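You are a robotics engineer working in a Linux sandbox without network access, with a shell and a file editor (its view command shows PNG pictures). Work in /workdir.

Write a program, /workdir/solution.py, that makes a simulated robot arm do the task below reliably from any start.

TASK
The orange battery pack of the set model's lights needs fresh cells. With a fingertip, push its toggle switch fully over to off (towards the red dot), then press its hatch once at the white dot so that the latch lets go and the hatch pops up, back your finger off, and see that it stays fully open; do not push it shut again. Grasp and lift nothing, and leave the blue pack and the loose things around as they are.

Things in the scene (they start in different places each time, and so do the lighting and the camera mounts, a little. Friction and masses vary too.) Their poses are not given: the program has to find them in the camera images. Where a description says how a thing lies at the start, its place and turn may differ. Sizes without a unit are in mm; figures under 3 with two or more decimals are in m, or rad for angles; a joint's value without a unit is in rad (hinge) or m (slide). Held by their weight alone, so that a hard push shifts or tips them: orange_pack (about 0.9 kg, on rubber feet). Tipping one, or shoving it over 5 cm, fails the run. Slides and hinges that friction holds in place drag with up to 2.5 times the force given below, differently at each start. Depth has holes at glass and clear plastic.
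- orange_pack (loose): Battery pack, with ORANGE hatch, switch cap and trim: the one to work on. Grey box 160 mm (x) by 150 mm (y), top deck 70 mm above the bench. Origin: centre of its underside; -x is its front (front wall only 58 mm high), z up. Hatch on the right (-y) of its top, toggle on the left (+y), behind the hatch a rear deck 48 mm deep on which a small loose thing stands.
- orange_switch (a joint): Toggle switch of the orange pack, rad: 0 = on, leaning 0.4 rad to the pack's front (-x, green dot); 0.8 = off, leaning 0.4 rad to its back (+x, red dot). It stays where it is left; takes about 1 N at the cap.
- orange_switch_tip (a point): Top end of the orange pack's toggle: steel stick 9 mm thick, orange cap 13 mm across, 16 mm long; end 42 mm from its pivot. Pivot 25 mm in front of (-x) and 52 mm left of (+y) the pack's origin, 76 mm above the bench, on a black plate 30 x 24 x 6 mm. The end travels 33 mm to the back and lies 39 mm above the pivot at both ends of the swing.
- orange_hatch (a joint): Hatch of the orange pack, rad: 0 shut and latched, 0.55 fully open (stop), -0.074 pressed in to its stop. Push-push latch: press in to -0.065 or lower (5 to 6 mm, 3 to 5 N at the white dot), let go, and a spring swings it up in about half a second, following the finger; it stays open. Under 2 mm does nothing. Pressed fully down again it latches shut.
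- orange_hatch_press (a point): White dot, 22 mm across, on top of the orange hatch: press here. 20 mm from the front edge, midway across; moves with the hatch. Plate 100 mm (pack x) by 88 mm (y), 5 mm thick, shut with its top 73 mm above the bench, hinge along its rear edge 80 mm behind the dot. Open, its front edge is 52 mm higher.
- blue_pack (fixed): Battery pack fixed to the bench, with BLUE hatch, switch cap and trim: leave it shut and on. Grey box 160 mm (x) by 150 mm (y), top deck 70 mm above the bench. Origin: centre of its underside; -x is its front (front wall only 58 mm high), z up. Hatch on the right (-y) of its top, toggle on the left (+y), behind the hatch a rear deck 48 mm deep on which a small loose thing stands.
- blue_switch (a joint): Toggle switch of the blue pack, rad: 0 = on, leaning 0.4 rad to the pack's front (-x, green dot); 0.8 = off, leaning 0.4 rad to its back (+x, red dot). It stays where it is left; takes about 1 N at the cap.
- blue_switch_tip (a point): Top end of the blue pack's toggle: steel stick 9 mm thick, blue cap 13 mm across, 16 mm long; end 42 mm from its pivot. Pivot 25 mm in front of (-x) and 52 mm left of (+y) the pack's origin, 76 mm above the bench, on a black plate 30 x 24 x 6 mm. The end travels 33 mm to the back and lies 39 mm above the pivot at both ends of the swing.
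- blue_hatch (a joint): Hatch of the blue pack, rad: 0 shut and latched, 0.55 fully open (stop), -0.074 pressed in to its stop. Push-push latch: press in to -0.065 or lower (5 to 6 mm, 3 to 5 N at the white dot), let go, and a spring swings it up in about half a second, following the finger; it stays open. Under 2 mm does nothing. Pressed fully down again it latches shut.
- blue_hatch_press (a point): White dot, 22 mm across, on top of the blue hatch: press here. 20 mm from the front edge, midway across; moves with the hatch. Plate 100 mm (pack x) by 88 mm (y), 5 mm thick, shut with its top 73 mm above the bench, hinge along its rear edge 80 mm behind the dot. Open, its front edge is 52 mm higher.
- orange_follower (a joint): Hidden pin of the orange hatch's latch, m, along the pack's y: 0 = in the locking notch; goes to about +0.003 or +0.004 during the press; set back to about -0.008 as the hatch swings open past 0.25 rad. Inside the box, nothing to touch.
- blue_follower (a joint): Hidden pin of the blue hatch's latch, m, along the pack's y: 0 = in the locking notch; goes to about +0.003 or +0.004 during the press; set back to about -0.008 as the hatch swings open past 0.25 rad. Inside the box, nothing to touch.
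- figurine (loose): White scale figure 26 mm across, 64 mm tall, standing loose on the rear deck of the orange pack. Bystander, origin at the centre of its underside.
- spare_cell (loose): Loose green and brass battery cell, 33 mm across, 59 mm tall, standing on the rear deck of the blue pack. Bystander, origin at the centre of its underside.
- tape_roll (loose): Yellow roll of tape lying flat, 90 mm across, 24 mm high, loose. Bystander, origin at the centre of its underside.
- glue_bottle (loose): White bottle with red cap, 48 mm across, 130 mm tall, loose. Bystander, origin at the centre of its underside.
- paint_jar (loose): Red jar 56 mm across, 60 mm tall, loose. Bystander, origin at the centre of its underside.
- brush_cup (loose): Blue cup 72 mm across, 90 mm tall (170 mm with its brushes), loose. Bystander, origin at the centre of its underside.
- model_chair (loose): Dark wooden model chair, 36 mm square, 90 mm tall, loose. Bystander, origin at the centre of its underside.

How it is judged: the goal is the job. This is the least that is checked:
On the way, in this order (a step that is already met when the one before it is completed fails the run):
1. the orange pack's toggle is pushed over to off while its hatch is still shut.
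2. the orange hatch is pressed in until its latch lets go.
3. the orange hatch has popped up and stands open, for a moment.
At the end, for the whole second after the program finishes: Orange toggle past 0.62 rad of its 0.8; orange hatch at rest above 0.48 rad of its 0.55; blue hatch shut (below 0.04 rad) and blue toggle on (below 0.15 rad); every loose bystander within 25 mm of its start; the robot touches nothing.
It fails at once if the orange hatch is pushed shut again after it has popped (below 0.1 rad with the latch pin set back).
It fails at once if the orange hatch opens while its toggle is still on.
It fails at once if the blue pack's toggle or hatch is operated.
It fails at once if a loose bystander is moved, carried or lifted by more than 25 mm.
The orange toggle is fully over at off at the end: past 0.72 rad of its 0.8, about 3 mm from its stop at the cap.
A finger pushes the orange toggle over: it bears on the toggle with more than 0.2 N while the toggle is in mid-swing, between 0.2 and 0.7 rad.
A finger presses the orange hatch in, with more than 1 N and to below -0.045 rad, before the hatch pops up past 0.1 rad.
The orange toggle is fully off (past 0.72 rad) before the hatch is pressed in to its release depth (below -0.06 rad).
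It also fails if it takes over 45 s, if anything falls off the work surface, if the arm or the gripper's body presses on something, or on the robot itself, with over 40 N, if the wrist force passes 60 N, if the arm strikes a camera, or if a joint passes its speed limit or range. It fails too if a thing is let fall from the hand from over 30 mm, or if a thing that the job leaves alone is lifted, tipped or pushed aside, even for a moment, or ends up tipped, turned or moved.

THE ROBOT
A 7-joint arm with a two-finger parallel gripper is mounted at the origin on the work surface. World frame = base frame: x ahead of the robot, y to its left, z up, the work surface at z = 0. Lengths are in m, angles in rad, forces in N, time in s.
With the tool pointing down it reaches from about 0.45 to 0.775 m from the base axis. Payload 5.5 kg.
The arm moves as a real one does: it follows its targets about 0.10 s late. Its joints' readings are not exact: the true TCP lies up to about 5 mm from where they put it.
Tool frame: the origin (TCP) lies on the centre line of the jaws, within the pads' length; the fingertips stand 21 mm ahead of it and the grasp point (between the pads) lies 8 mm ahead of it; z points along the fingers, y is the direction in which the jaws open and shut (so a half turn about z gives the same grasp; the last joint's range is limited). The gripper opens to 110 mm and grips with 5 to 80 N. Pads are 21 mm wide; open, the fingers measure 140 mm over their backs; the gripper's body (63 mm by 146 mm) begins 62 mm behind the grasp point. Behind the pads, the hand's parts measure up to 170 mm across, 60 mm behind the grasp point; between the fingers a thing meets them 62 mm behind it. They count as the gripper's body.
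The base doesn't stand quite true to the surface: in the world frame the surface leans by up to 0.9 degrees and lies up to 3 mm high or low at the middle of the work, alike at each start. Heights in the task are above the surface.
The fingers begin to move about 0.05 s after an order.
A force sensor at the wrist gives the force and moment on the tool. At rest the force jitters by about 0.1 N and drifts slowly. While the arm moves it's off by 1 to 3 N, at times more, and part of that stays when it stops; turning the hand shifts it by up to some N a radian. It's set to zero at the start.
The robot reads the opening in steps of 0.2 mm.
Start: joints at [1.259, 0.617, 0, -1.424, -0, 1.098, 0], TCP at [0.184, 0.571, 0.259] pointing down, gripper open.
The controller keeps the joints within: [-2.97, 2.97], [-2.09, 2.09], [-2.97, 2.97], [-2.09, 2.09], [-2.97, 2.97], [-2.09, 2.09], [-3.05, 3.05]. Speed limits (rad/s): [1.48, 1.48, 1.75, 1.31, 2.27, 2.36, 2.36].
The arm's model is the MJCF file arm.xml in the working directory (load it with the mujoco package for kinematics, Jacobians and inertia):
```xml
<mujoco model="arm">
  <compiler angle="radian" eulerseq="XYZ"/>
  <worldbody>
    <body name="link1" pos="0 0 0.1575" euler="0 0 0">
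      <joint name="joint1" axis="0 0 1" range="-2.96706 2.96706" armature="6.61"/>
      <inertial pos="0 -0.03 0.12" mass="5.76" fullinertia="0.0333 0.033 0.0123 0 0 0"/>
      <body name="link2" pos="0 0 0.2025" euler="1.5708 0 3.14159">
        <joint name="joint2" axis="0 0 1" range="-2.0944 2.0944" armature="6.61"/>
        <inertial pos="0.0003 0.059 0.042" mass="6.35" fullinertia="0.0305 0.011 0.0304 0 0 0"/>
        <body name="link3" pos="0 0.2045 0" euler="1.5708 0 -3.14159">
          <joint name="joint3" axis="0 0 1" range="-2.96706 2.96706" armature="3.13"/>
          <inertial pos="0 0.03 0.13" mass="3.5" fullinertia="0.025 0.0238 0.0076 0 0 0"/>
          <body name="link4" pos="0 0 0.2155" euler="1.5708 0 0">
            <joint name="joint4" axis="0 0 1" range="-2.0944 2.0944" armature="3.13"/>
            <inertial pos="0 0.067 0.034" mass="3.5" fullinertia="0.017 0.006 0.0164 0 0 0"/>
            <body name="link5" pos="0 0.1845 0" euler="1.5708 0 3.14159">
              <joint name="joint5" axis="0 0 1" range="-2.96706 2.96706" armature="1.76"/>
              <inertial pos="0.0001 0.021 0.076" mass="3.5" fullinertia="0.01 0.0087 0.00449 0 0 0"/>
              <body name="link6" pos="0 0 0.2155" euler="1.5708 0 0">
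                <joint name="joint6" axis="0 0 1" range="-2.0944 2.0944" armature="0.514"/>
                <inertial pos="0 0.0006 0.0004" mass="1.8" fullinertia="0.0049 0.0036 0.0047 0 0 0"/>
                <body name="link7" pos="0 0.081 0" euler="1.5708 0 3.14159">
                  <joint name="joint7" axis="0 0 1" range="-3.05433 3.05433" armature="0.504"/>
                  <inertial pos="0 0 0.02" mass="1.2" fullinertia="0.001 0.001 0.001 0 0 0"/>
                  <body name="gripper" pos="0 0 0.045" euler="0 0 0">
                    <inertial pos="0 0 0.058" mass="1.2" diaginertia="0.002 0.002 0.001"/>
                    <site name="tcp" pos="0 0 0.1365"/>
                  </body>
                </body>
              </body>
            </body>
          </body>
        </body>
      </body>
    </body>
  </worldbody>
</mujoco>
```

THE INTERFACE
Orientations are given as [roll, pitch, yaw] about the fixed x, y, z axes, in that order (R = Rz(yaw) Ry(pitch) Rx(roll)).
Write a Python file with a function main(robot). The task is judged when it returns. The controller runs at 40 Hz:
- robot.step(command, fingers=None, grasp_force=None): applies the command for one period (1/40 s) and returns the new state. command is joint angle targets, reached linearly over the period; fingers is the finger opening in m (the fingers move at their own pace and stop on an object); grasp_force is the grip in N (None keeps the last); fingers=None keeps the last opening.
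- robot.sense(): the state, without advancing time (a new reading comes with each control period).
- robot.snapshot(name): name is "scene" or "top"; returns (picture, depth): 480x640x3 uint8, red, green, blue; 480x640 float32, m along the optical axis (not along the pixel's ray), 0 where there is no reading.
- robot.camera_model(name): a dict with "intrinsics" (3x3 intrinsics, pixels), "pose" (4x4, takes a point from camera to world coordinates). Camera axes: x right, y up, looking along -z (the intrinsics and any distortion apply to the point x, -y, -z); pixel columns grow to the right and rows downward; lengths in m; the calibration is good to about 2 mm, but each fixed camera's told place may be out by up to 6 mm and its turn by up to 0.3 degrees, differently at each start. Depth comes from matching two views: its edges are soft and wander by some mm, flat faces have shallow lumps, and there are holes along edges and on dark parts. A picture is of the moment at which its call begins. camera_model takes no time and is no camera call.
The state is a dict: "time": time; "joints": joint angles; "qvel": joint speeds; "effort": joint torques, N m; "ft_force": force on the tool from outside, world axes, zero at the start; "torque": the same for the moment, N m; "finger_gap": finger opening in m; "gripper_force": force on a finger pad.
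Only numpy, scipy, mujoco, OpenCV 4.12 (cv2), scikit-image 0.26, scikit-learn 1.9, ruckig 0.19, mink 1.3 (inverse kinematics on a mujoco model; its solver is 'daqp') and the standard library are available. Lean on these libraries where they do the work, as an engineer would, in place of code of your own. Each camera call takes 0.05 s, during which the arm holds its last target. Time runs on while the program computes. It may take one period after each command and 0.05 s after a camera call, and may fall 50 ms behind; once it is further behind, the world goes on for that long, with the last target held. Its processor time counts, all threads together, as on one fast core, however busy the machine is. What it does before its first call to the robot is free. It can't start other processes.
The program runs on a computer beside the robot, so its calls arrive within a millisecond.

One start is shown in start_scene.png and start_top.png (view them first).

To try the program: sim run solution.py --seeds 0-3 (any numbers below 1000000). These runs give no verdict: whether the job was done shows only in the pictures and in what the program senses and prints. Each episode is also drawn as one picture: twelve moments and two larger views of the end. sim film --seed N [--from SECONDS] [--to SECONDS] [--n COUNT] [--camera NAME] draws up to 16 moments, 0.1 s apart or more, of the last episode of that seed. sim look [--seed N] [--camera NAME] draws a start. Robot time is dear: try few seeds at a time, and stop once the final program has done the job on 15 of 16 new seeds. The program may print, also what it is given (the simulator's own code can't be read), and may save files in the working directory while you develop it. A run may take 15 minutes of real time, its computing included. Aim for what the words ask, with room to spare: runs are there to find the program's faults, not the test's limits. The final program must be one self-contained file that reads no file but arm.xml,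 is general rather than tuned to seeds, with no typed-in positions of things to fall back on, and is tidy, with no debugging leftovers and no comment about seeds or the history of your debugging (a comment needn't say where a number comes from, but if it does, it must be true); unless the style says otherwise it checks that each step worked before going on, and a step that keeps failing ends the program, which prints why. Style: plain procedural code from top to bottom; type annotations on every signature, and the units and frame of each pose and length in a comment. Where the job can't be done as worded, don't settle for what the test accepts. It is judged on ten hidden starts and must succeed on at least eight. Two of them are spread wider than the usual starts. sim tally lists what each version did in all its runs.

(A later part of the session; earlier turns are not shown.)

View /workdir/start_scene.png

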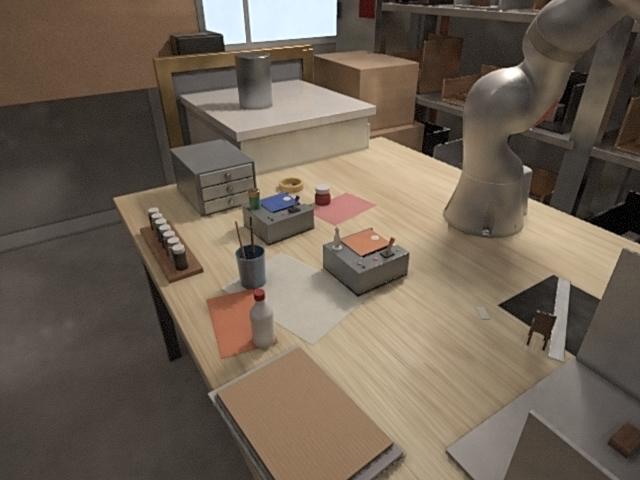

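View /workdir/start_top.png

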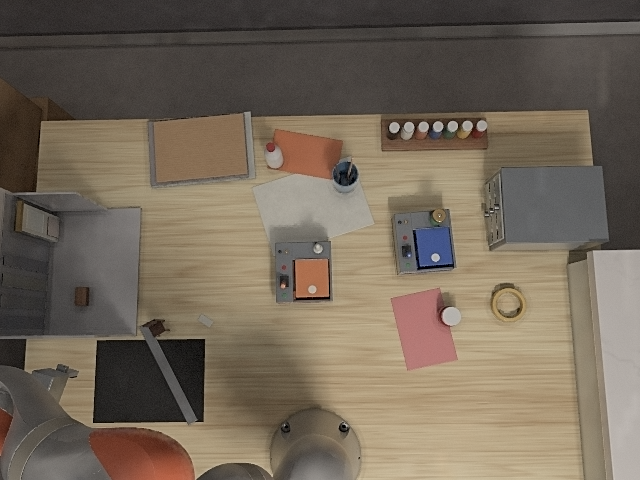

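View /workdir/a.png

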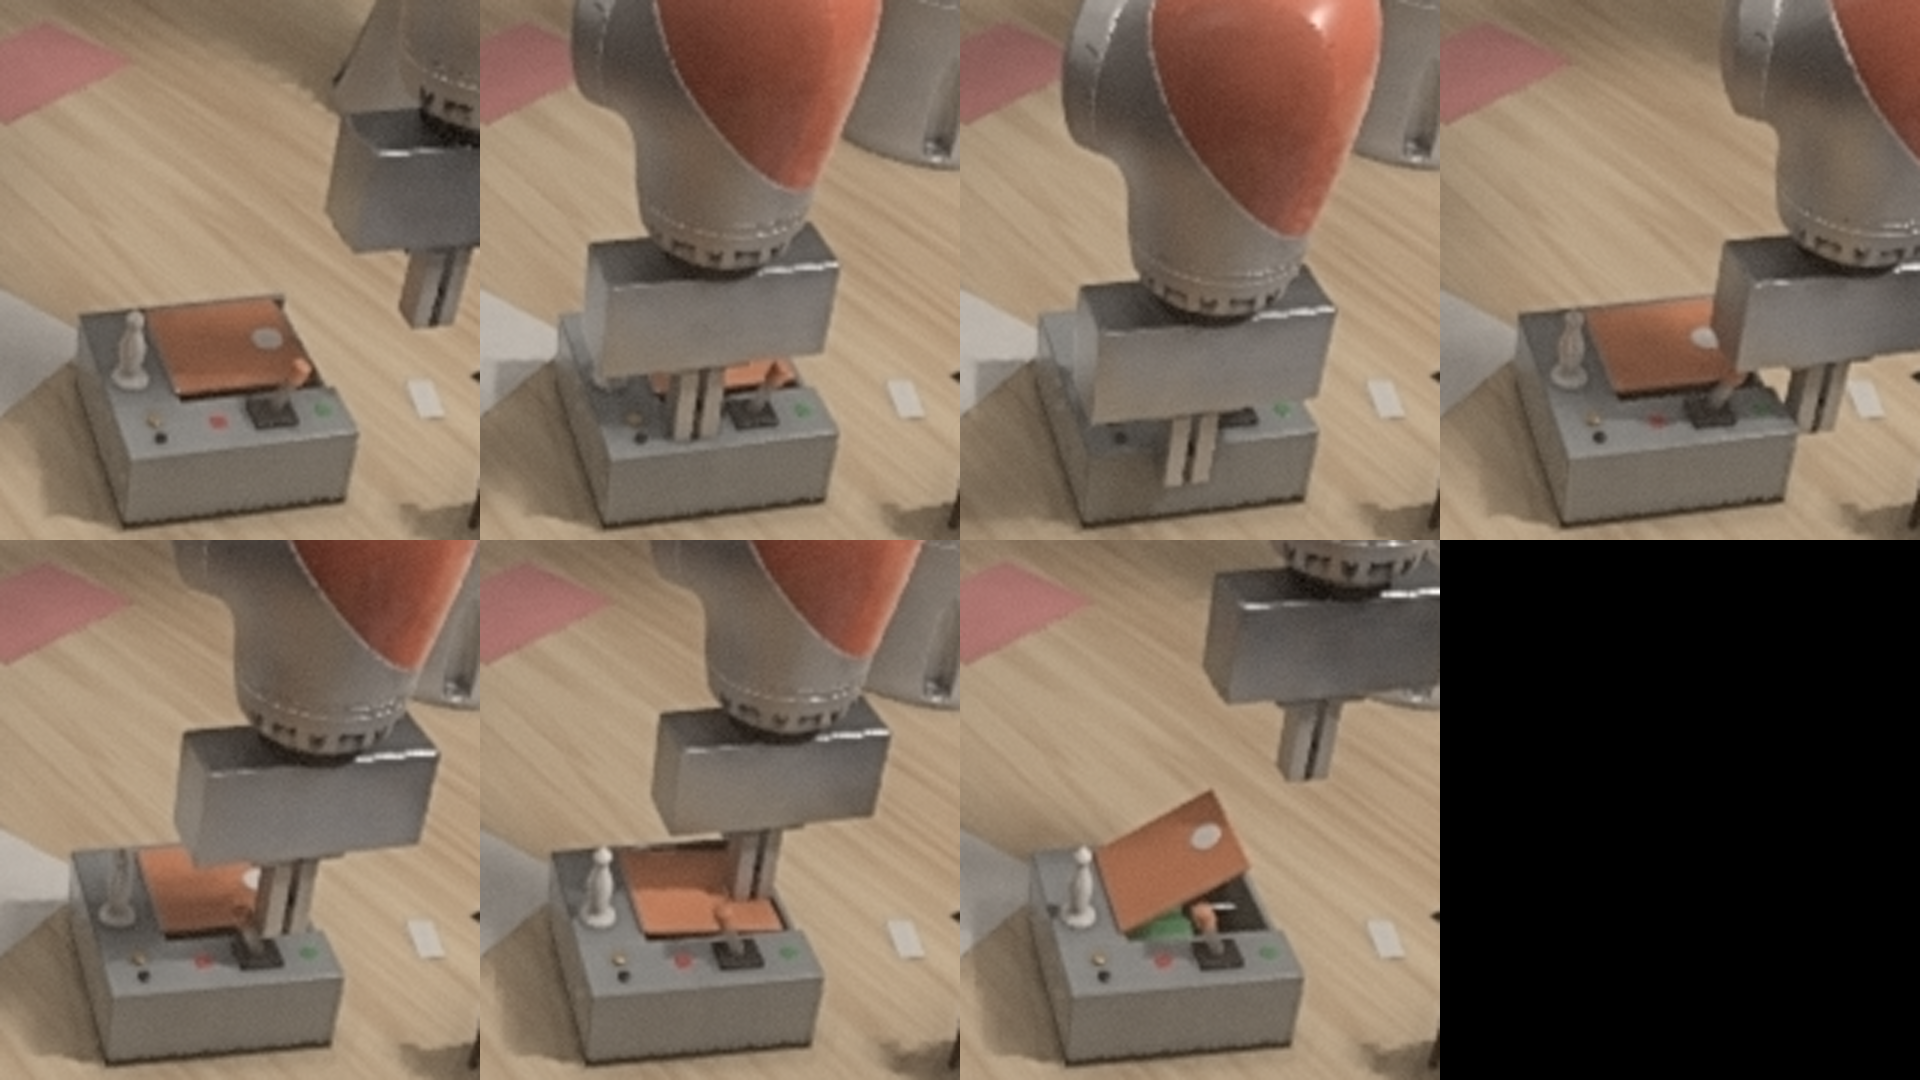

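```bash
cd /workdir; cat > solution.py <<'E'
"""Switch the orange battery pack off, then pop its hatch open.

The top camera finds the pack; light touches on the deck and on the toggle's cap then take out
the errors of the camera and of the arm. All pushing is done with the gripper shut.

Units: m, rad, N, s. Poses are 4x4 matrices. Frames:
  world: the robot's base frame.
  pack:  origin at the centre of the pack's underside, x to its back, y to its left, z up.
"Fingertip" means the middle of the lower edge of the shut fingers that faces the pack's back.
"""
from typing import Any

import cv2
import mink
import mujoco
import numpy as np
from ruckig import InputParameter, Ruckig, Trajectory
from scipy import ndimage
from scipy.spatial.transform import Rotation

PERIOD = 1 / 40  # s
ATTEMPTS = 2  # tries at each step before giving up

# The pack; all in m, pack frame.
DECK_Z = 0.070
HATCH_CENTRE = np.array([-0.020, -0.021, 0.073])  # of the shut plate's top
HATCH_SIZE = np.array([0.100, 0.088])
HINGE = HATCH_CENTRE + [0.050, 0, 0]
DOT = HATCH_CENTRE - [0.030, 0, 0]
DOT_RADIUS = 0.011
PIVOT = np.array([-0.025, 0.052, 0.076])
TOGGLE_LENGTH = 0.042  # pivot to top end
CAP_MIDDLE = 0.034  # pivot to the middle of the cap
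CAP_RADIUS = 0.0065
DECK_SPOT = np.array([-0.064, 0.058, DECK_Z])  # bare deck in front of the toggle

LEAN_ON, LEAN_OFF = -0.4, 0.4  # rad, toggle from upright, positive to the pack's back
LEAN_SEEN_OFF = 0.30  # rad, least lean in a picture that confirms "off"
HATCH_SEEN_OPEN, HATCH_SEEN_SHUT = 0.48, 0.10  # rad

# The shut fingers; m, tool frame.
TIP_AHEAD = 0.021  # along z from the TCP
TIP_HALF_LENGTH = 0.015  # along y
TIP_HALF_WIDTH = 0.0105  # along x

CROSSING_Z = 0.34  # m, world: fingertip height that clears the set model's walls
CLEAR_Z = 0.21  # m, pack: fingertip height that clears the loose things
SEARCH_XY = 0.017  # m, horizontal error of camera and arm that the touches allow for
SEARCH_Z = 0.011  # m, the same in height
LOOK_SWING = 0.6  # rad, turn of the base that takes the arm out of the top camera's way
BUMP_FORCE = 35.0  # N at the wrist that ends the program

MODEL = mujoco.MjModel.from_xml_path("arm.xml")
TARGET = mink.Configuration(MODEL)  # the joint targets last sent to the arm
SCRATCH = mink.Configuration(MODEL)  # for kinematics
JOINT_LIMITS = [mink.ConfigurationLimit(MODEL, min_distance_from_limits=0.03)]


class StepFailed(Exception):
    """A step of the job did not work; the message says why."""


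# ---------------------------------------------------------------- geometry

def make_pose(rotation: np.ndarray, position: np.ndarray) -> np.ndarray:
    """Pose from a 3x3 rotation and a position (m), in the frame that both are given in."""
    pose = np.eye(4)
    pose[:3, :3], pose[:3, 3] = rotation, position
    return pose


def shift(offset: np.ndarray) -> np.ndarray:
    """Pure translation by offset (m, in the frame of the pose that it multiplies)."""
    return make_pose(np.eye(3), offset)


def transform(pose: np.ndarray, points: np.ndarray) -> np.ndarray:
    """Take points (..., 3; m) from a pose's own frame to the frame that it is given in."""
    return points @ pose[:3, :3].T + pose[:3, 3]


def tcp_pose(joints: np.ndarray) -> np.ndarray:
    """Pose of the TCP (world) at the given joint angles (rad)."""
    SCRATCH.update(joints)
    return SCRATCH.get_transform_frame_to_world("tcp", "site").as_matrix()


def solve_joints(tcp: np.ndarray, guess: np.ndarray, iterations: int) -> np.ndarray:
    """Joint angles (rad) near the guess that put the TCP at a pose (world), elbow upright."""
    reach = mink.FrameTask("tcp", "site", position_cost=1.0, orientation_cost=1.0)
    reach.set_target(mink.SE3.from_matrix(tcp))
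    elbow = mink.PostureTask(MODEL, cost=[0, 0, 0.1, 0, 0, 0, 0])
    elbow.set_target(np.zeros(7))
    SCRATCH.update(guess)
    for _ in range(iterations):
        change = mink.solve_ik(SCRATCH, [reach, elbow], 1.0, "daqp", 1e-3, limits=JOINT_LIMITS)
        SCRATCH.integrate_inplace(change, 1.0)
    return SCRATCH.q


def joints_facing(tcp: np.ndarray) -> np.ndarray:
    """Joint angles (rad) for a distant TCP pose (world), solved with the base turned to it."""
    guess = TARGET.q
    guess[0], guess[6] = np.arctan2(tcp[1, 3], tcp[0, 3]), 0.0
    return solve_joints(tcp, guess, 20)


def fingertip(joints: np.ndarray, pack: np.ndarray, hand: np.ndarray) -> np.ndarray:
    """Position of the fingertip (m, pack frame) at the given joint angles (rad)."""
    return (np.linalg.inv(pack) @ tcp_pose(joints) @ np.linalg.inv(hand))[:3, 3]


def choose_hand(pack: np.ndarray) -> np.ndarray:
    """Pose of the TCP relative to the fingertip, in the axes of the pack (pose in the world).

    The jaws lie along the pack's x, so that a finger's flat back pushes the toggle. The hand
    points straight down unless the pack stands so near the base that it has to lean back.
    """
    side = 1.0 if pack[:2, 3] @ pack[:2, 1] > 0 else -1.0  # the half turn that suits joint 7
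    upright = Rotation.from_euler("xz", [np.pi, -side * np.pi / 2])
    tip = np.array([0, -side * TIP_HALF_LENGTH, TIP_AHEAD])  # m, tool frame
    extremes = np.array([[-0.090, 0.060, 0.070], [-0.090, 0.000, 0.100], [-0.060, -0.035, 0.070],
                         [0.000, 0.065, 0.100]])  # m, pack frame: bounds of the fingertip's work
    for tilt in np.radians([0, 3, 6, 9, 12, 15]):
        rotation = (Rotation.from_euler("y", tilt) * upright).as_matrix()
        hand = make_pose(rotation, -rotation @ tip)
        poses = [pack @ shift(point) @ hand for point in extremes]
        if all(np.abs(tcp_pose(joints_facing(p)) - p).max() < 3e-4 for p in poses):
            return hand
    raise StepFailed("the orange pack is out of the arm's reach")


def push_point(lean: float) -> np.ndarray:
    """Where the fingertip is (m, pack frame) while it bears on the toggle at a lean (rad).

    Up to upright it rises with the cap's rim, so that friction does not jam the toggle. From
    there on it slides down the cap, which presses the pack onto the bench instead of along it.
    """
    along = np.array([np.sin(lean), 0, np.cos(lean)])
    front = PIVOT - CAP_RADIUS * np.array([np.cos(lean), 0, -np.sin(lean)])
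    overlap = 0.007  # m, of the finger with the cap
    if lean < 0:
        return front + TOGGLE_LENGTH * along - [0, 0, overlap]
    return front + (TOGGLE_LENGTH - overlap - 0.012 * lean) * along


# ---------------------------------------------------------------- seeing

def take_picture(robot: Any) -> dict[str, Any]:
    """Three top pictures averaged: "rgb", "points" (m, world; NaN in holes) and "camera"."""
    shots = [robot.snapshot("top") for _ in range(3)]
    camera = robot.camera_model("top")
    depths = np.array([depth for _, depth in shots])
    readings = (depths > 0).sum(axis=0)
    depth = depths.sum(axis=0) / np.where(readings > 0, readings, np.nan)
    rows, columns = np.indices(depth.shape)
    rays = np.dstack([columns, rows, np.ones_like(rows)]) @ np.linalg.inv(camera["intrinsics"]).T
    return {"rgb": np.mean([rgb for rgb, _ in shots], axis=0, dtype=np.float32),
            "points": transform(camera["pose"], rays * depth[..., None] * [1, -1, -1]),
            "camera": camera}


def orangeness(rgb: np.ndarray) -> np.ndarray:
    """Per pixel, about 0.3 on the pack's orange and near 0 on grey, white, red and wood."""
    red, green, blue = np.moveaxis(rgb, -1, 0)
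    score = np.minimum(1.5 * (red - green) - 0.8 * (green - blue), 2.5 * (green - blue))
    return np.maximum(score, 0) / (red + 50)


def flat_grid(half_x: float, half_y: float) -> np.ndarray:
    """Points (m) 1 mm apart on a level rectangle about the origin; rows go along y."""
    x, y = np.meshgrid(np.arange(-half_x, half_x + 5e-4, 1e-3),
                       np.arange(-half_y, half_y + 5e-4, 1e-3))
    return np.dstack([x, y, np.zeros_like(x)])


def orangeness_at(picture: dict[str, Any], points: np.ndarray) -> np.ndarray:
    """Orangeness of the picture where it shows a grid of points (m, world)."""
    camera = picture["camera"]
    seen = transform(np.linalg.inv(camera["pose"]), points) * [1, -1, -1]
    pixels = (seen / seen[..., 2:]) @ camera["intrinsics"][:2].T
    return orangeness(cv2.remap(picture["rgb"], pixels.astype(np.float32), None, cv2.INTER_LINEAR))


def match_hatch(picture: dict[str, Any], centre: np.ndarray) -> tuple[float, np.ndarray]:
    """Fit the shut hatch and its dot near centre (m, world): correlation, pack's pose (world)."""
    half = 0.065  # m
    grid = flat_grid(half, half)
    plate = (np.abs(grid[..., :2]) < HATCH_SIZE / 2).all(axis=-1)
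    dot = np.linalg.norm(grid - (DOT - HATCH_CENTRE), axis=-1) < DOT_RADIUS
    template = cv2.GaussianBlur((plate & ~dot).astype(np.float32), (0, 0), 1.5)

    turns = [Rotation.from_euler("z", yaw).as_matrix() for yaw in np.radians(range(0, 360, 10))]
    scores = [cv2.computeECC(template, orangeness_at(picture, centre + grid @ turn.T))
              for turn in turns]
    rough = make_pose(turns[int(np.nanargmax(scores))], centre)
    try:
        score, warp = cv2.findTransformECC(
            template, orangeness_at(picture, transform(rough, grid)),
            np.eye(2, 3, dtype=np.float32), cv2.MOTION_EUCLIDEAN)
    except cv2.error:
        return 0.0, rough
    turn = Rotation.from_euler("z", np.arctan2(warp[1, 0], warp[0, 0])).as_matrix()
    offset = warp @ [half * 1e3, half * 1e3, 1] * 1e-3 - half  # m, the warp being in mm
    return score, rough @ make_pose(turn, np.append(offset, 0)) @ shift(-HATCH_CENTRE)


def find_pack(picture: dict[str, Any]) -> np.ndarray | None:
    """Pose (world, as the camera has it) of the orange pack with its hatch shut, if it is seen."""
    points = picture["points"]
    at_height = np.abs(points[..., 2] - HATCH_CENTRE[2]) < 0.025
    labels, _ = ndimage.label(at_height & (orangeness(picture["rgb"]) > 0.16))
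    sizes = np.bincount(labels.ravel())
    for label in 1 + np.argsort(-sizes[1:])[:3]:
        score, pack = match_hatch(picture, points[labels == label].mean(axis=0))
        if score > 0.85:
            return pack
    return None


def look_for_pack(robot: Any) -> tuple[dict[str, Any], np.ndarray]:
    """A picture, and the orange pack's pose in it (world, as the camera has it)."""
    for _ in range(ATTEMPTS):
        picture = take_picture(robot)
        pack = find_pack(picture)
        if pack is not None:
            return picture, pack
    raise StepFailed("the top camera shows no orange pack with its hatch shut")


def seen_lean(picture: dict[str, Any], pack: np.ndarray) -> float:
    """Lean (rad) of the toggle, from where the picture shows its cap on the pack (world)."""
    grid = PIVOT + [0, 0, CAP_MIDDLE * np.cos(LEAN_OFF)] + flat_grid(0.028, 0.010)  # m, pack frame
    orange = orangeness_at(picture, transform(pack, grid))
    labels, count = ndimage.label(orange > max(0.4 * orange.max(), 0.05))
    if count == 0:
        raise StepFailed("the toggle's orange cap is not to be seen")
    cap = ndimage.binary_fill_holes(labels == 1 + np.bincount(labels.ravel())[1:].argmax())
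    return float(np.arcsin((grid[cap][:, 0].mean() - PIVOT[0]) / CAP_MIDDLE))


def seen_hatch_angle(picture: dict[str, Any], pack: np.ndarray) -> float:
    """Opening (rad) of the hatch, from the depth of its front half on the pack (world)."""
    orange = picture["points"][orangeness(picture["rgb"]) > 0.16]
    x, y, z = (transform(np.linalg.inv(pack), orange) - HINGE).T  # m, from the hinge
    front_half = (np.abs(y) < 0.030) & (x < 0) & (z > -0.015) & (abs(np.hypot(x, z) - 0.07) < 0.02)
    if front_half.sum() < 30:
        raise StepFailed("the orange hatch is not to be seen")
    return float(np.median(np.arctan2(z, -x)[front_half]))


# ---------------------------------------------------------------- moving

def send(robot: Any, joints: np.ndarray) -> dict[str, Any]:
    """Command joint angles (rad) for one period with the fingers shut; return the state."""
    TARGET.update(joints)
    state = robot.step(joints, fingers=0.0, grasp_force=20.0)
    force = np.linalg.norm(state["ft_force"])
    if force > BUMP_FORCE:
        raise StepFailed(f"the hand ran into something with {force:.0f} N")
    return state


def send_tip(robot: Any, pack: np.ndarray, hand: np.ndarray, point: np.ndarray) -> dict[str, Any]:
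    """Command the fingertip to a nearby point (m, pack frame) for one period; return the state."""
    return send(robot, solve_joints(pack @ shift(point) @ hand, TARGET.q, 3))


def rest(robot: Any, seconds: float) -> np.ndarray:
    """Hold still; return the wrist force (N, world) averaged over the last periods."""
    forces = [send(robot, TARGET.q)["ft_force"] for _ in range(round(seconds / PERIOD))]
    return np.mean(forces[-6:], axis=0)


def glide(start: np.ndarray, goal: np.ndarray, speed: float, acceleration: float) -> np.ndarray:
    """One row per period of a smooth straight move, in the units and frame of start and goal."""
    distance = max(float(np.linalg.norm(goal - start)), 1e-6)
    move = InputParameter(1)
    move.current_position, move.target_position = [0.0], [distance]
    move.max_velocity, move.max_acceleration = [speed], [acceleration]
    move.max_jerk = [10 * acceleration]
    trajectory = Trajectory(1)
    Ruckig(1).calculate(move, trajectory)
    times = np.arange(PERIOD, trajectory.duration + PERIOD, PERIOD).clip(max=trajectory.duration)
    return start + np.outer([trajectory.at_time(t)[0][0] / distance for t in times], goal - start)


def move_joints(robot: Any, goal: np.ndarray) -> None:
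    """Move to joint angles (rad)."""
    for joints in glide(TARGET.q, goal, 1.1, 3.0):
        send(robot, joints)


def move_tip(robot: Any, pack: np.ndarray, hand: np.ndarray, goal: np.ndarray,
             speed: float = 0.25) -> None:
    """Move the fingertip straight to a point (m, pack frame) at up to a speed (m/s)."""
    for point in glide(fingertip(TARGET.q, pack, hand), goal, speed, 1.0):
        send_tip(robot, pack, hand, point)


def come_down(robot: Any, pack: np.ndarray, hand: np.ndarray, goal: np.ndarray,
              height: float) -> None:
    """Swing the fingertip to a height above a point (both m, pack frame), then lower it there."""
    move_joints(robot, joints_facing(pack @ shift(np.append(goal[:2], height)) @ hand))
    move_tip(robot, pack, hand, goal)


def stand_aside(robot: Any, pack: np.ndarray, hand: np.ndarray, speed: float) -> None:
    """Lift the fingertip at a speed (m/s) and swing the arm out of the top camera's way."""
    move_tip(robot, pack, hand, np.append(fingertip(TARGET.q, pack, hand)[:2], CLEAR_Z), speed)
    aside = TARGET.q
    aside[0] -= np.copysign(LOOK_SWING, pack[1, 3])
    move_joints(robot, aside)
    rest(robot, 0.1)


def creep(start: np.ndarray, goal: np.ndarray, speed: float) -> np.ndarray:
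    """One point per period from start to goal (m, pack frame) at a steady speed (m/s)."""
    return np.linspace(start, goal, 2 + int(np.linalg.norm(goal - start) / (speed * PERIOD)))


def feel_along(robot: Any, pack: np.ndarray, hand: np.ndarray, path: np.ndarray,
               direction: np.ndarray, force: float) -> np.ndarray | None:
    """Follow a path (m, pack frame) until the fingertip pushes with a force (N), then ease off.

    The force counts along a direction (unit vector, pack frame) and has to last two periods.
    Returns where the fingertip was when it began (m, pack frame), or None if it never did.
    """
    zero = rest(robot, 0.3)
    contact = None
    for point in path:
        state = send_tip(robot, pack, hand, point)
        if (zero - state["ft_force"]) @ pack[:3, :3] @ direction < force:
            contact = None
        elif contact is None:
            contact = fingertip(state["joints"], pack, hand)
        else:
            send_tip(robot, pack, hand, contact - 0.0005 * direction)
            return contact
    return None


def touch(robot: Any, pack: np.ndarray, hand: np.ndarray, expected: np.ndarray,
          direction: np.ndarray, search: float, speed: float, force: float,
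          name: str) -> np.ndarray:
    """Touch a surface and return the pack's pose (world) corrected along the touch's direction.

    The fingertip expects it at a point (m, pack frame) and searches that far (m) either side of
    the point along a direction (unit vector, pack frame), at a speed (m/s), up to a force (N).
    """
    start, end = expected - search * direction, expected + search * direction
    for _ in range(ATTEMPTS):
        move_tip(robot, pack, hand, start)
        contact = feel_along(robot, pack, hand, creep(start, end, speed), direction, force)
        if contact is not None and np.linalg.norm(contact - start) > 0.001:
            return pack @ shift(((contact - expected) @ direction) * direction)
    move_tip(robot, pack, hand, start)
    raise StepFailed(f"the fingertip did not find {name} where the camera shows it")


# ---------------------------------------------------------------- the job

def leave_start(robot: Any) -> None:
    """Shut the fingers while rising clear of the set model."""
    raised = tcp_pose(TARGET.q)  # world
    raised[2, 3] = CROSSING_Z + TIP_AHEAD
    move_joints(robot, solve_joints(raised, TARGET.q, 20))


def touch_up_pose(robot: Any, pack: np.ndarray, hand: np.ndarray) -> np.ndarray:
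    """The pack's pose (world) with its height and its y corrected by touch.

    Leaves the fingertip in front of the toggle, level with its cap.
    """
    overhang = 0.02 * hand[0, 2]  # m along the pack's x: keeps a leaning finger off the cap
    spot = DECK_SPOT + [overhang, 0, 0]
    come_down(robot, pack, hand, spot + [0, 0, SEARCH_Z], CROSSING_Z)
    if robot.sense()["finger_gap"] > 0.003:
        raise StepFailed("the fingers did not shut")
    pack = touch(robot, pack, hand, spot, np.array([0, 0, -1]), SEARCH_Z, 0.007, 2.0, "the deck")

    # Fingertip positions (m, pack frame): the toggle is rigid sideways, so its cap gives y.
    before = push_point(LEAN_ON) - [SEARCH_XY, 0, 0]
    beside = np.array([PIVOT[0] + CAP_MIDDLE * np.sin(LEAN_ON) + TIP_HALF_LENGTH,
                       PIVOT[1] - CAP_RADIUS - TIP_HALF_WIDTH, before[2]])
    move_tip(robot, pack, hand, np.append(spot[:2], before[2]))
    move_tip(robot, pack, hand, np.array([spot[0], beside[1] - SEARCH_XY, before[2]]))
    pack = touch(robot, pack, hand, beside, np.array([0, 1, 0]), SEARCH_XY, 0.012, 1.5,
                 "the side of the toggle")
    move_tip(robot, pack, hand, beside - [0, 0.004, 0])
    move_tip(robot, pack, hand, np.array([before[0], beside[1] - 0.004, before[2]]))
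    return pack


def push_toggle(robot: Any, pack: np.ndarray, hand: np.ndarray,
                lean: float) -> tuple[np.ndarray, bool]:
    """Push the toggle from a lean (rad) to its stop, and back off.

    Returns the pack's pose (world) with its x corrected by touch, and whether the stop was felt.
    """
    pack = touch(robot, pack, hand, push_point(lean), np.array([1, 0, 0]), SEARCH_XY, 0.012, 0.7,
                 "the front of the toggle")
    slow_from = max(lean, LEAN_OFF - 0.1)  # rad
    leans = np.concatenate([np.arange(lean, slow_from, 0.5 * PERIOD),
                            np.arange(slow_from, LEAN_OFF + 0.15, 0.17 * PERIOD)])
    square_on = np.array([np.cos(LEAN_OFF), 0, -np.sin(LEAN_OFF)])  # to the cap at off
    stop = feel_along(robot, pack, hand, np.array([push_point(a) for a in leans]), square_on, 6.5)
    move_tip(robot, pack, hand, fingertip(TARGET.q, pack, hand) + [-0.008, 0, 0.003])
    return pack, stop is not None and stop[0] > push_point(LEAN_OFF)[0] - 0.003


def switch_off(robot: Any, pack: np.ndarray, hand: np.ndarray,
               seen_pack: np.ndarray) -> tuple[np.ndarray, np.ndarray]:
    """Push the toggle until both touch and sight say that it is off.

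    Takes and returns the pack's pose (world) as the arm has it and as the camera has it.
    """
    lean = LEAN_ON
    for attempt in range(ATTEMPTS):
        if attempt > 0:
            come_down(robot, pack, hand, push_point(lean) - [SEARCH_XY, 0, 0], CLEAR_Z)
        pack, felt_stop = push_toggle(robot, pack, hand, lean)
        stand_aside(robot, pack, hand, 0.25)
        picture, seen_now = look_for_pack(robot)
        pack, seen_pack = pack @ np.linalg.inv(seen_pack) @ seen_now, seen_now
        lean = float(np.clip(seen_lean(picture, seen_pack), LEAN_ON, LEAN_OFF))
        print(f"toggle seen at {lean - LEAN_ON:.2f} rad, stop {'' if felt_stop else 'not '}felt")
        if felt_stop and lean > LEAN_SEEN_OFF:
            return pack, seen_pack
    raise StepFailed("the toggle is not fully over at off, so the hatch is left shut")


def pop_hatch(robot: Any, pack: np.ndarray, hand: np.ndarray, seen_pack: np.ndarray) -> None:
    """Press the hatch to its stop, back off and see that it stays open.

    Takes the pack's pose (world) as the arm has it and as the camera has it.
    """
    spot = DOT + [0.004, 0, 0]  # m, pack frame: the fingertip bears within the dot
    above, below = spot + [0, 0, 0.004], spot - [0, 0, 0.009]
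    for _ in range(ATTEMPTS):
        come_down(robot, pack, hand, above, CLEAR_Z)
        stop = feel_along(robot, pack, hand, creep(above, below, 0.006), np.array([0, 0, -1]), 8.0)
        stand_aside(robot, pack, hand, 0.12)
        angle = seen_hatch_angle(take_picture(robot), seen_pack)
        print(f"hatch seen at {angle:.2f} rad, stop {'not ' if stop is None else ''}felt")
        if angle > HATCH_SEEN_SHUT:
            break
    else:
        raise StepFailed("the hatch's latch does not let go")
    rest(robot, 0.5)
    angle = seen_hatch_angle(take_picture(robot), seen_pack)
    if angle < HATCH_SEEN_OPEN:
        raise StepFailed(f"the hatch popped but stands at only {angle:.2f} rad")


def main(robot: Any) -> None:
    """Do the job, or print why it could not be done."""
    TARGET.update(robot.sense()["joints"])
    try:
        _, seen_pack = look_for_pack(robot)
        pack = seen_pack.copy()
        pack[2, 3] = 0.0  # m, world: the bench's height is known better than the camera tells it
        hand = choose_hand(pack)
        leave_start(robot)
        pack = touch_up_pose(robot, pack, hand)
        pack, seen_pack = switch_off(robot, pack, hand, seen_pack)
        pop_hatch(robot, pack, hand, seen_pack)
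        print("done: the toggle is off and the hatch stays open")
    except StepFailed as failure:
        print(f"stopped: {failure}")
E
cat > off.py <<'E'
import numpy as np,glob,time,cv2,solution as S
class R:
    def __init__(s,d): s.d=d; s.i=0
    def snapshot(s,c): s.i+=1; return s.d['top_rgb'][s.i%4],s.d['top_d'][s.i%4]
    def camera_model(s,c): return {'intrinsics':s.d['top_K'],'pose':s.d['top_T']}
S.TARGET.update(np.array([1.259,.617,0,-1.424,0,1.098,0]))
np.set_printoptions(precision=3,suppress=True,linewidth=150)
o=[]
for f in sorted(glob.glob('data/s*.npz')):
    r=R(dict(np.load(f))); t=time.process_time(); pic,p=S.look_for_pack(r); t1=time.process_time(); h=S.choose_hand(p)
    print(p[:3,3],np.degrees(np.arctan2(p[1,0],p[0,0])).round(1),S.match_hatch(pic,S.transform(p,S.HATCH_CENTRE))[0],S.seen_lean(pic,p),S.seen_hatch_angle(pic,p),S.joints_facing(p@S.shift(S.DECK_SPOT)@h),(p@h)[:3,3]-p[:3,3],round(t1-t,2),round(time.process_time()-t1,2))
    o.append(S.orangeness_at(pic,S.transform(p,S.flat_grid(.11,.11)+[0,0,.073])))
cv2.imwrite('a.png',cv2.resize(np.clip(np.vstack([np.hstack(o[:3]),np.hstack(o[3:6])])*600,0,255).astype('u1'),None,fx=2,fy=2))
from scipy.spatial.transform import Rotation as Ro
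for x,y in ((.42,0),(.45,0),(.48,0),(.5,0),(.42,.2),(.4,-.35),(.7,0),(.68,.3)):
    row=[]
    for yaw in (-1,-.5,0,.5,1):
        p=S.make_pose(Ro.from_euler('z',yaw).as_matrix(),[x,y,0])
        try:
            h=S.choose_hand(p); T=p@S.shift([-.064,.058,.34])@h; q=S.joints_facing(T); row.append((round(np.degrees(np.arcsin(-h[0,2]))),round(float(q[6]),1),round(float(abs(S.tcp_pose(q)-T).max()),3)))
        except S.StepFailed: row.append(None)
    print(x,y,row)
E
python off.py
```

View /workdir/a.png

```text
[ 0.524 -0.118 -0.003] 8.2 0.9568067135047085 -0.4267589715477551 0.032585816057938005 [-0.153  0.648 -0.    -1.957 -0.028  0.587  1.298] [-0.014 -0.002  0.022] 0.08 0.05
[ 0.577  0.147 -0.003] 0.0 0.9439543402961265 -0.3745411031221651 0.03938661199790973 [ 0.391  0.762  0.    -1.709 -0.     0.67  -1.181] [-0.015 -0.     0.021] 0.06 0.04
[ 0.541  0.25  -0.001] -20.9 0.9376692119298724 -0.34683169152729487 0.042901363683164724 [ 0.597  0.839  0.    -1.534 -0.     0.768 -0.609] [-0.014  0.005  0.021] 0.05 0.05
[ 0.58  -0.209  0.004] 16.7 0.958369048952096 -0.3947277877086605 0.018107712949027258 [-0.348  0.718 -0.    -1.774 -0.     0.65   0.931] [-0.014 -0.004  0.021] 0.05 0.05
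[ 0.65   0.069 -0.008] -9.8 0.9437464023657327 -0.4674771243960523 0.04009051884319309 [ 0.236  0.864  0.    -1.505 -0.     0.772 -1.165] [-0.015  0.003  0.021] 0.05 0.05
[ 0.497 -0.26  -0.008] -37.4 0.9649729093849424 -0.4205200985453105 0.021152770283274627 [-0.339  0.714  0.    -1.836 -0.     0.592 -1.257] [-0.012  0.009  0.021] 0.05 0.05
0.42 0 [None, None, None, None, None]
0.45 0 [None, (15, -1.0, 0.0), None, None, None]
0.48 0 [(6, -0.5, 0.0), (9, -1.0, 0.0), (12, 1.7, 0.0), (15, 1.2, 0.0), None]
0.5 0 [(0, -0.4, 0.0), (3, -0.9, 0.0), (6, 1.7, 0.0), (12, 1.2, 0.0), (12, 0.7, 0.0)]
0.42 0.2 [(0, 0.0, 0.0), (12, -0.6, 0.0), (12, -1.0, 0.0), (15, 1.6, 0.0), None]
0.4 -0.35 [(0, -1.1, 0.0), (3, 1.4, 0.0), (3, 0.9, 0.0), (0, 0.2, 0.0), (0, -0.3, 0.0)]
0.7 0 [(0, -0.4, 0.0), (0, -0.9, 0.0), (0, 1.7, 0.0), (0, 1.1, 0.0), (0, 0.5, 0.0)]
0.68 0.3 [(0, -0.0, 0.012), (0, -0.5, 0.0), (0, -1.0, 0.0), (0, 1.6, 0.0), (0, 1.0, 0.0)]
```

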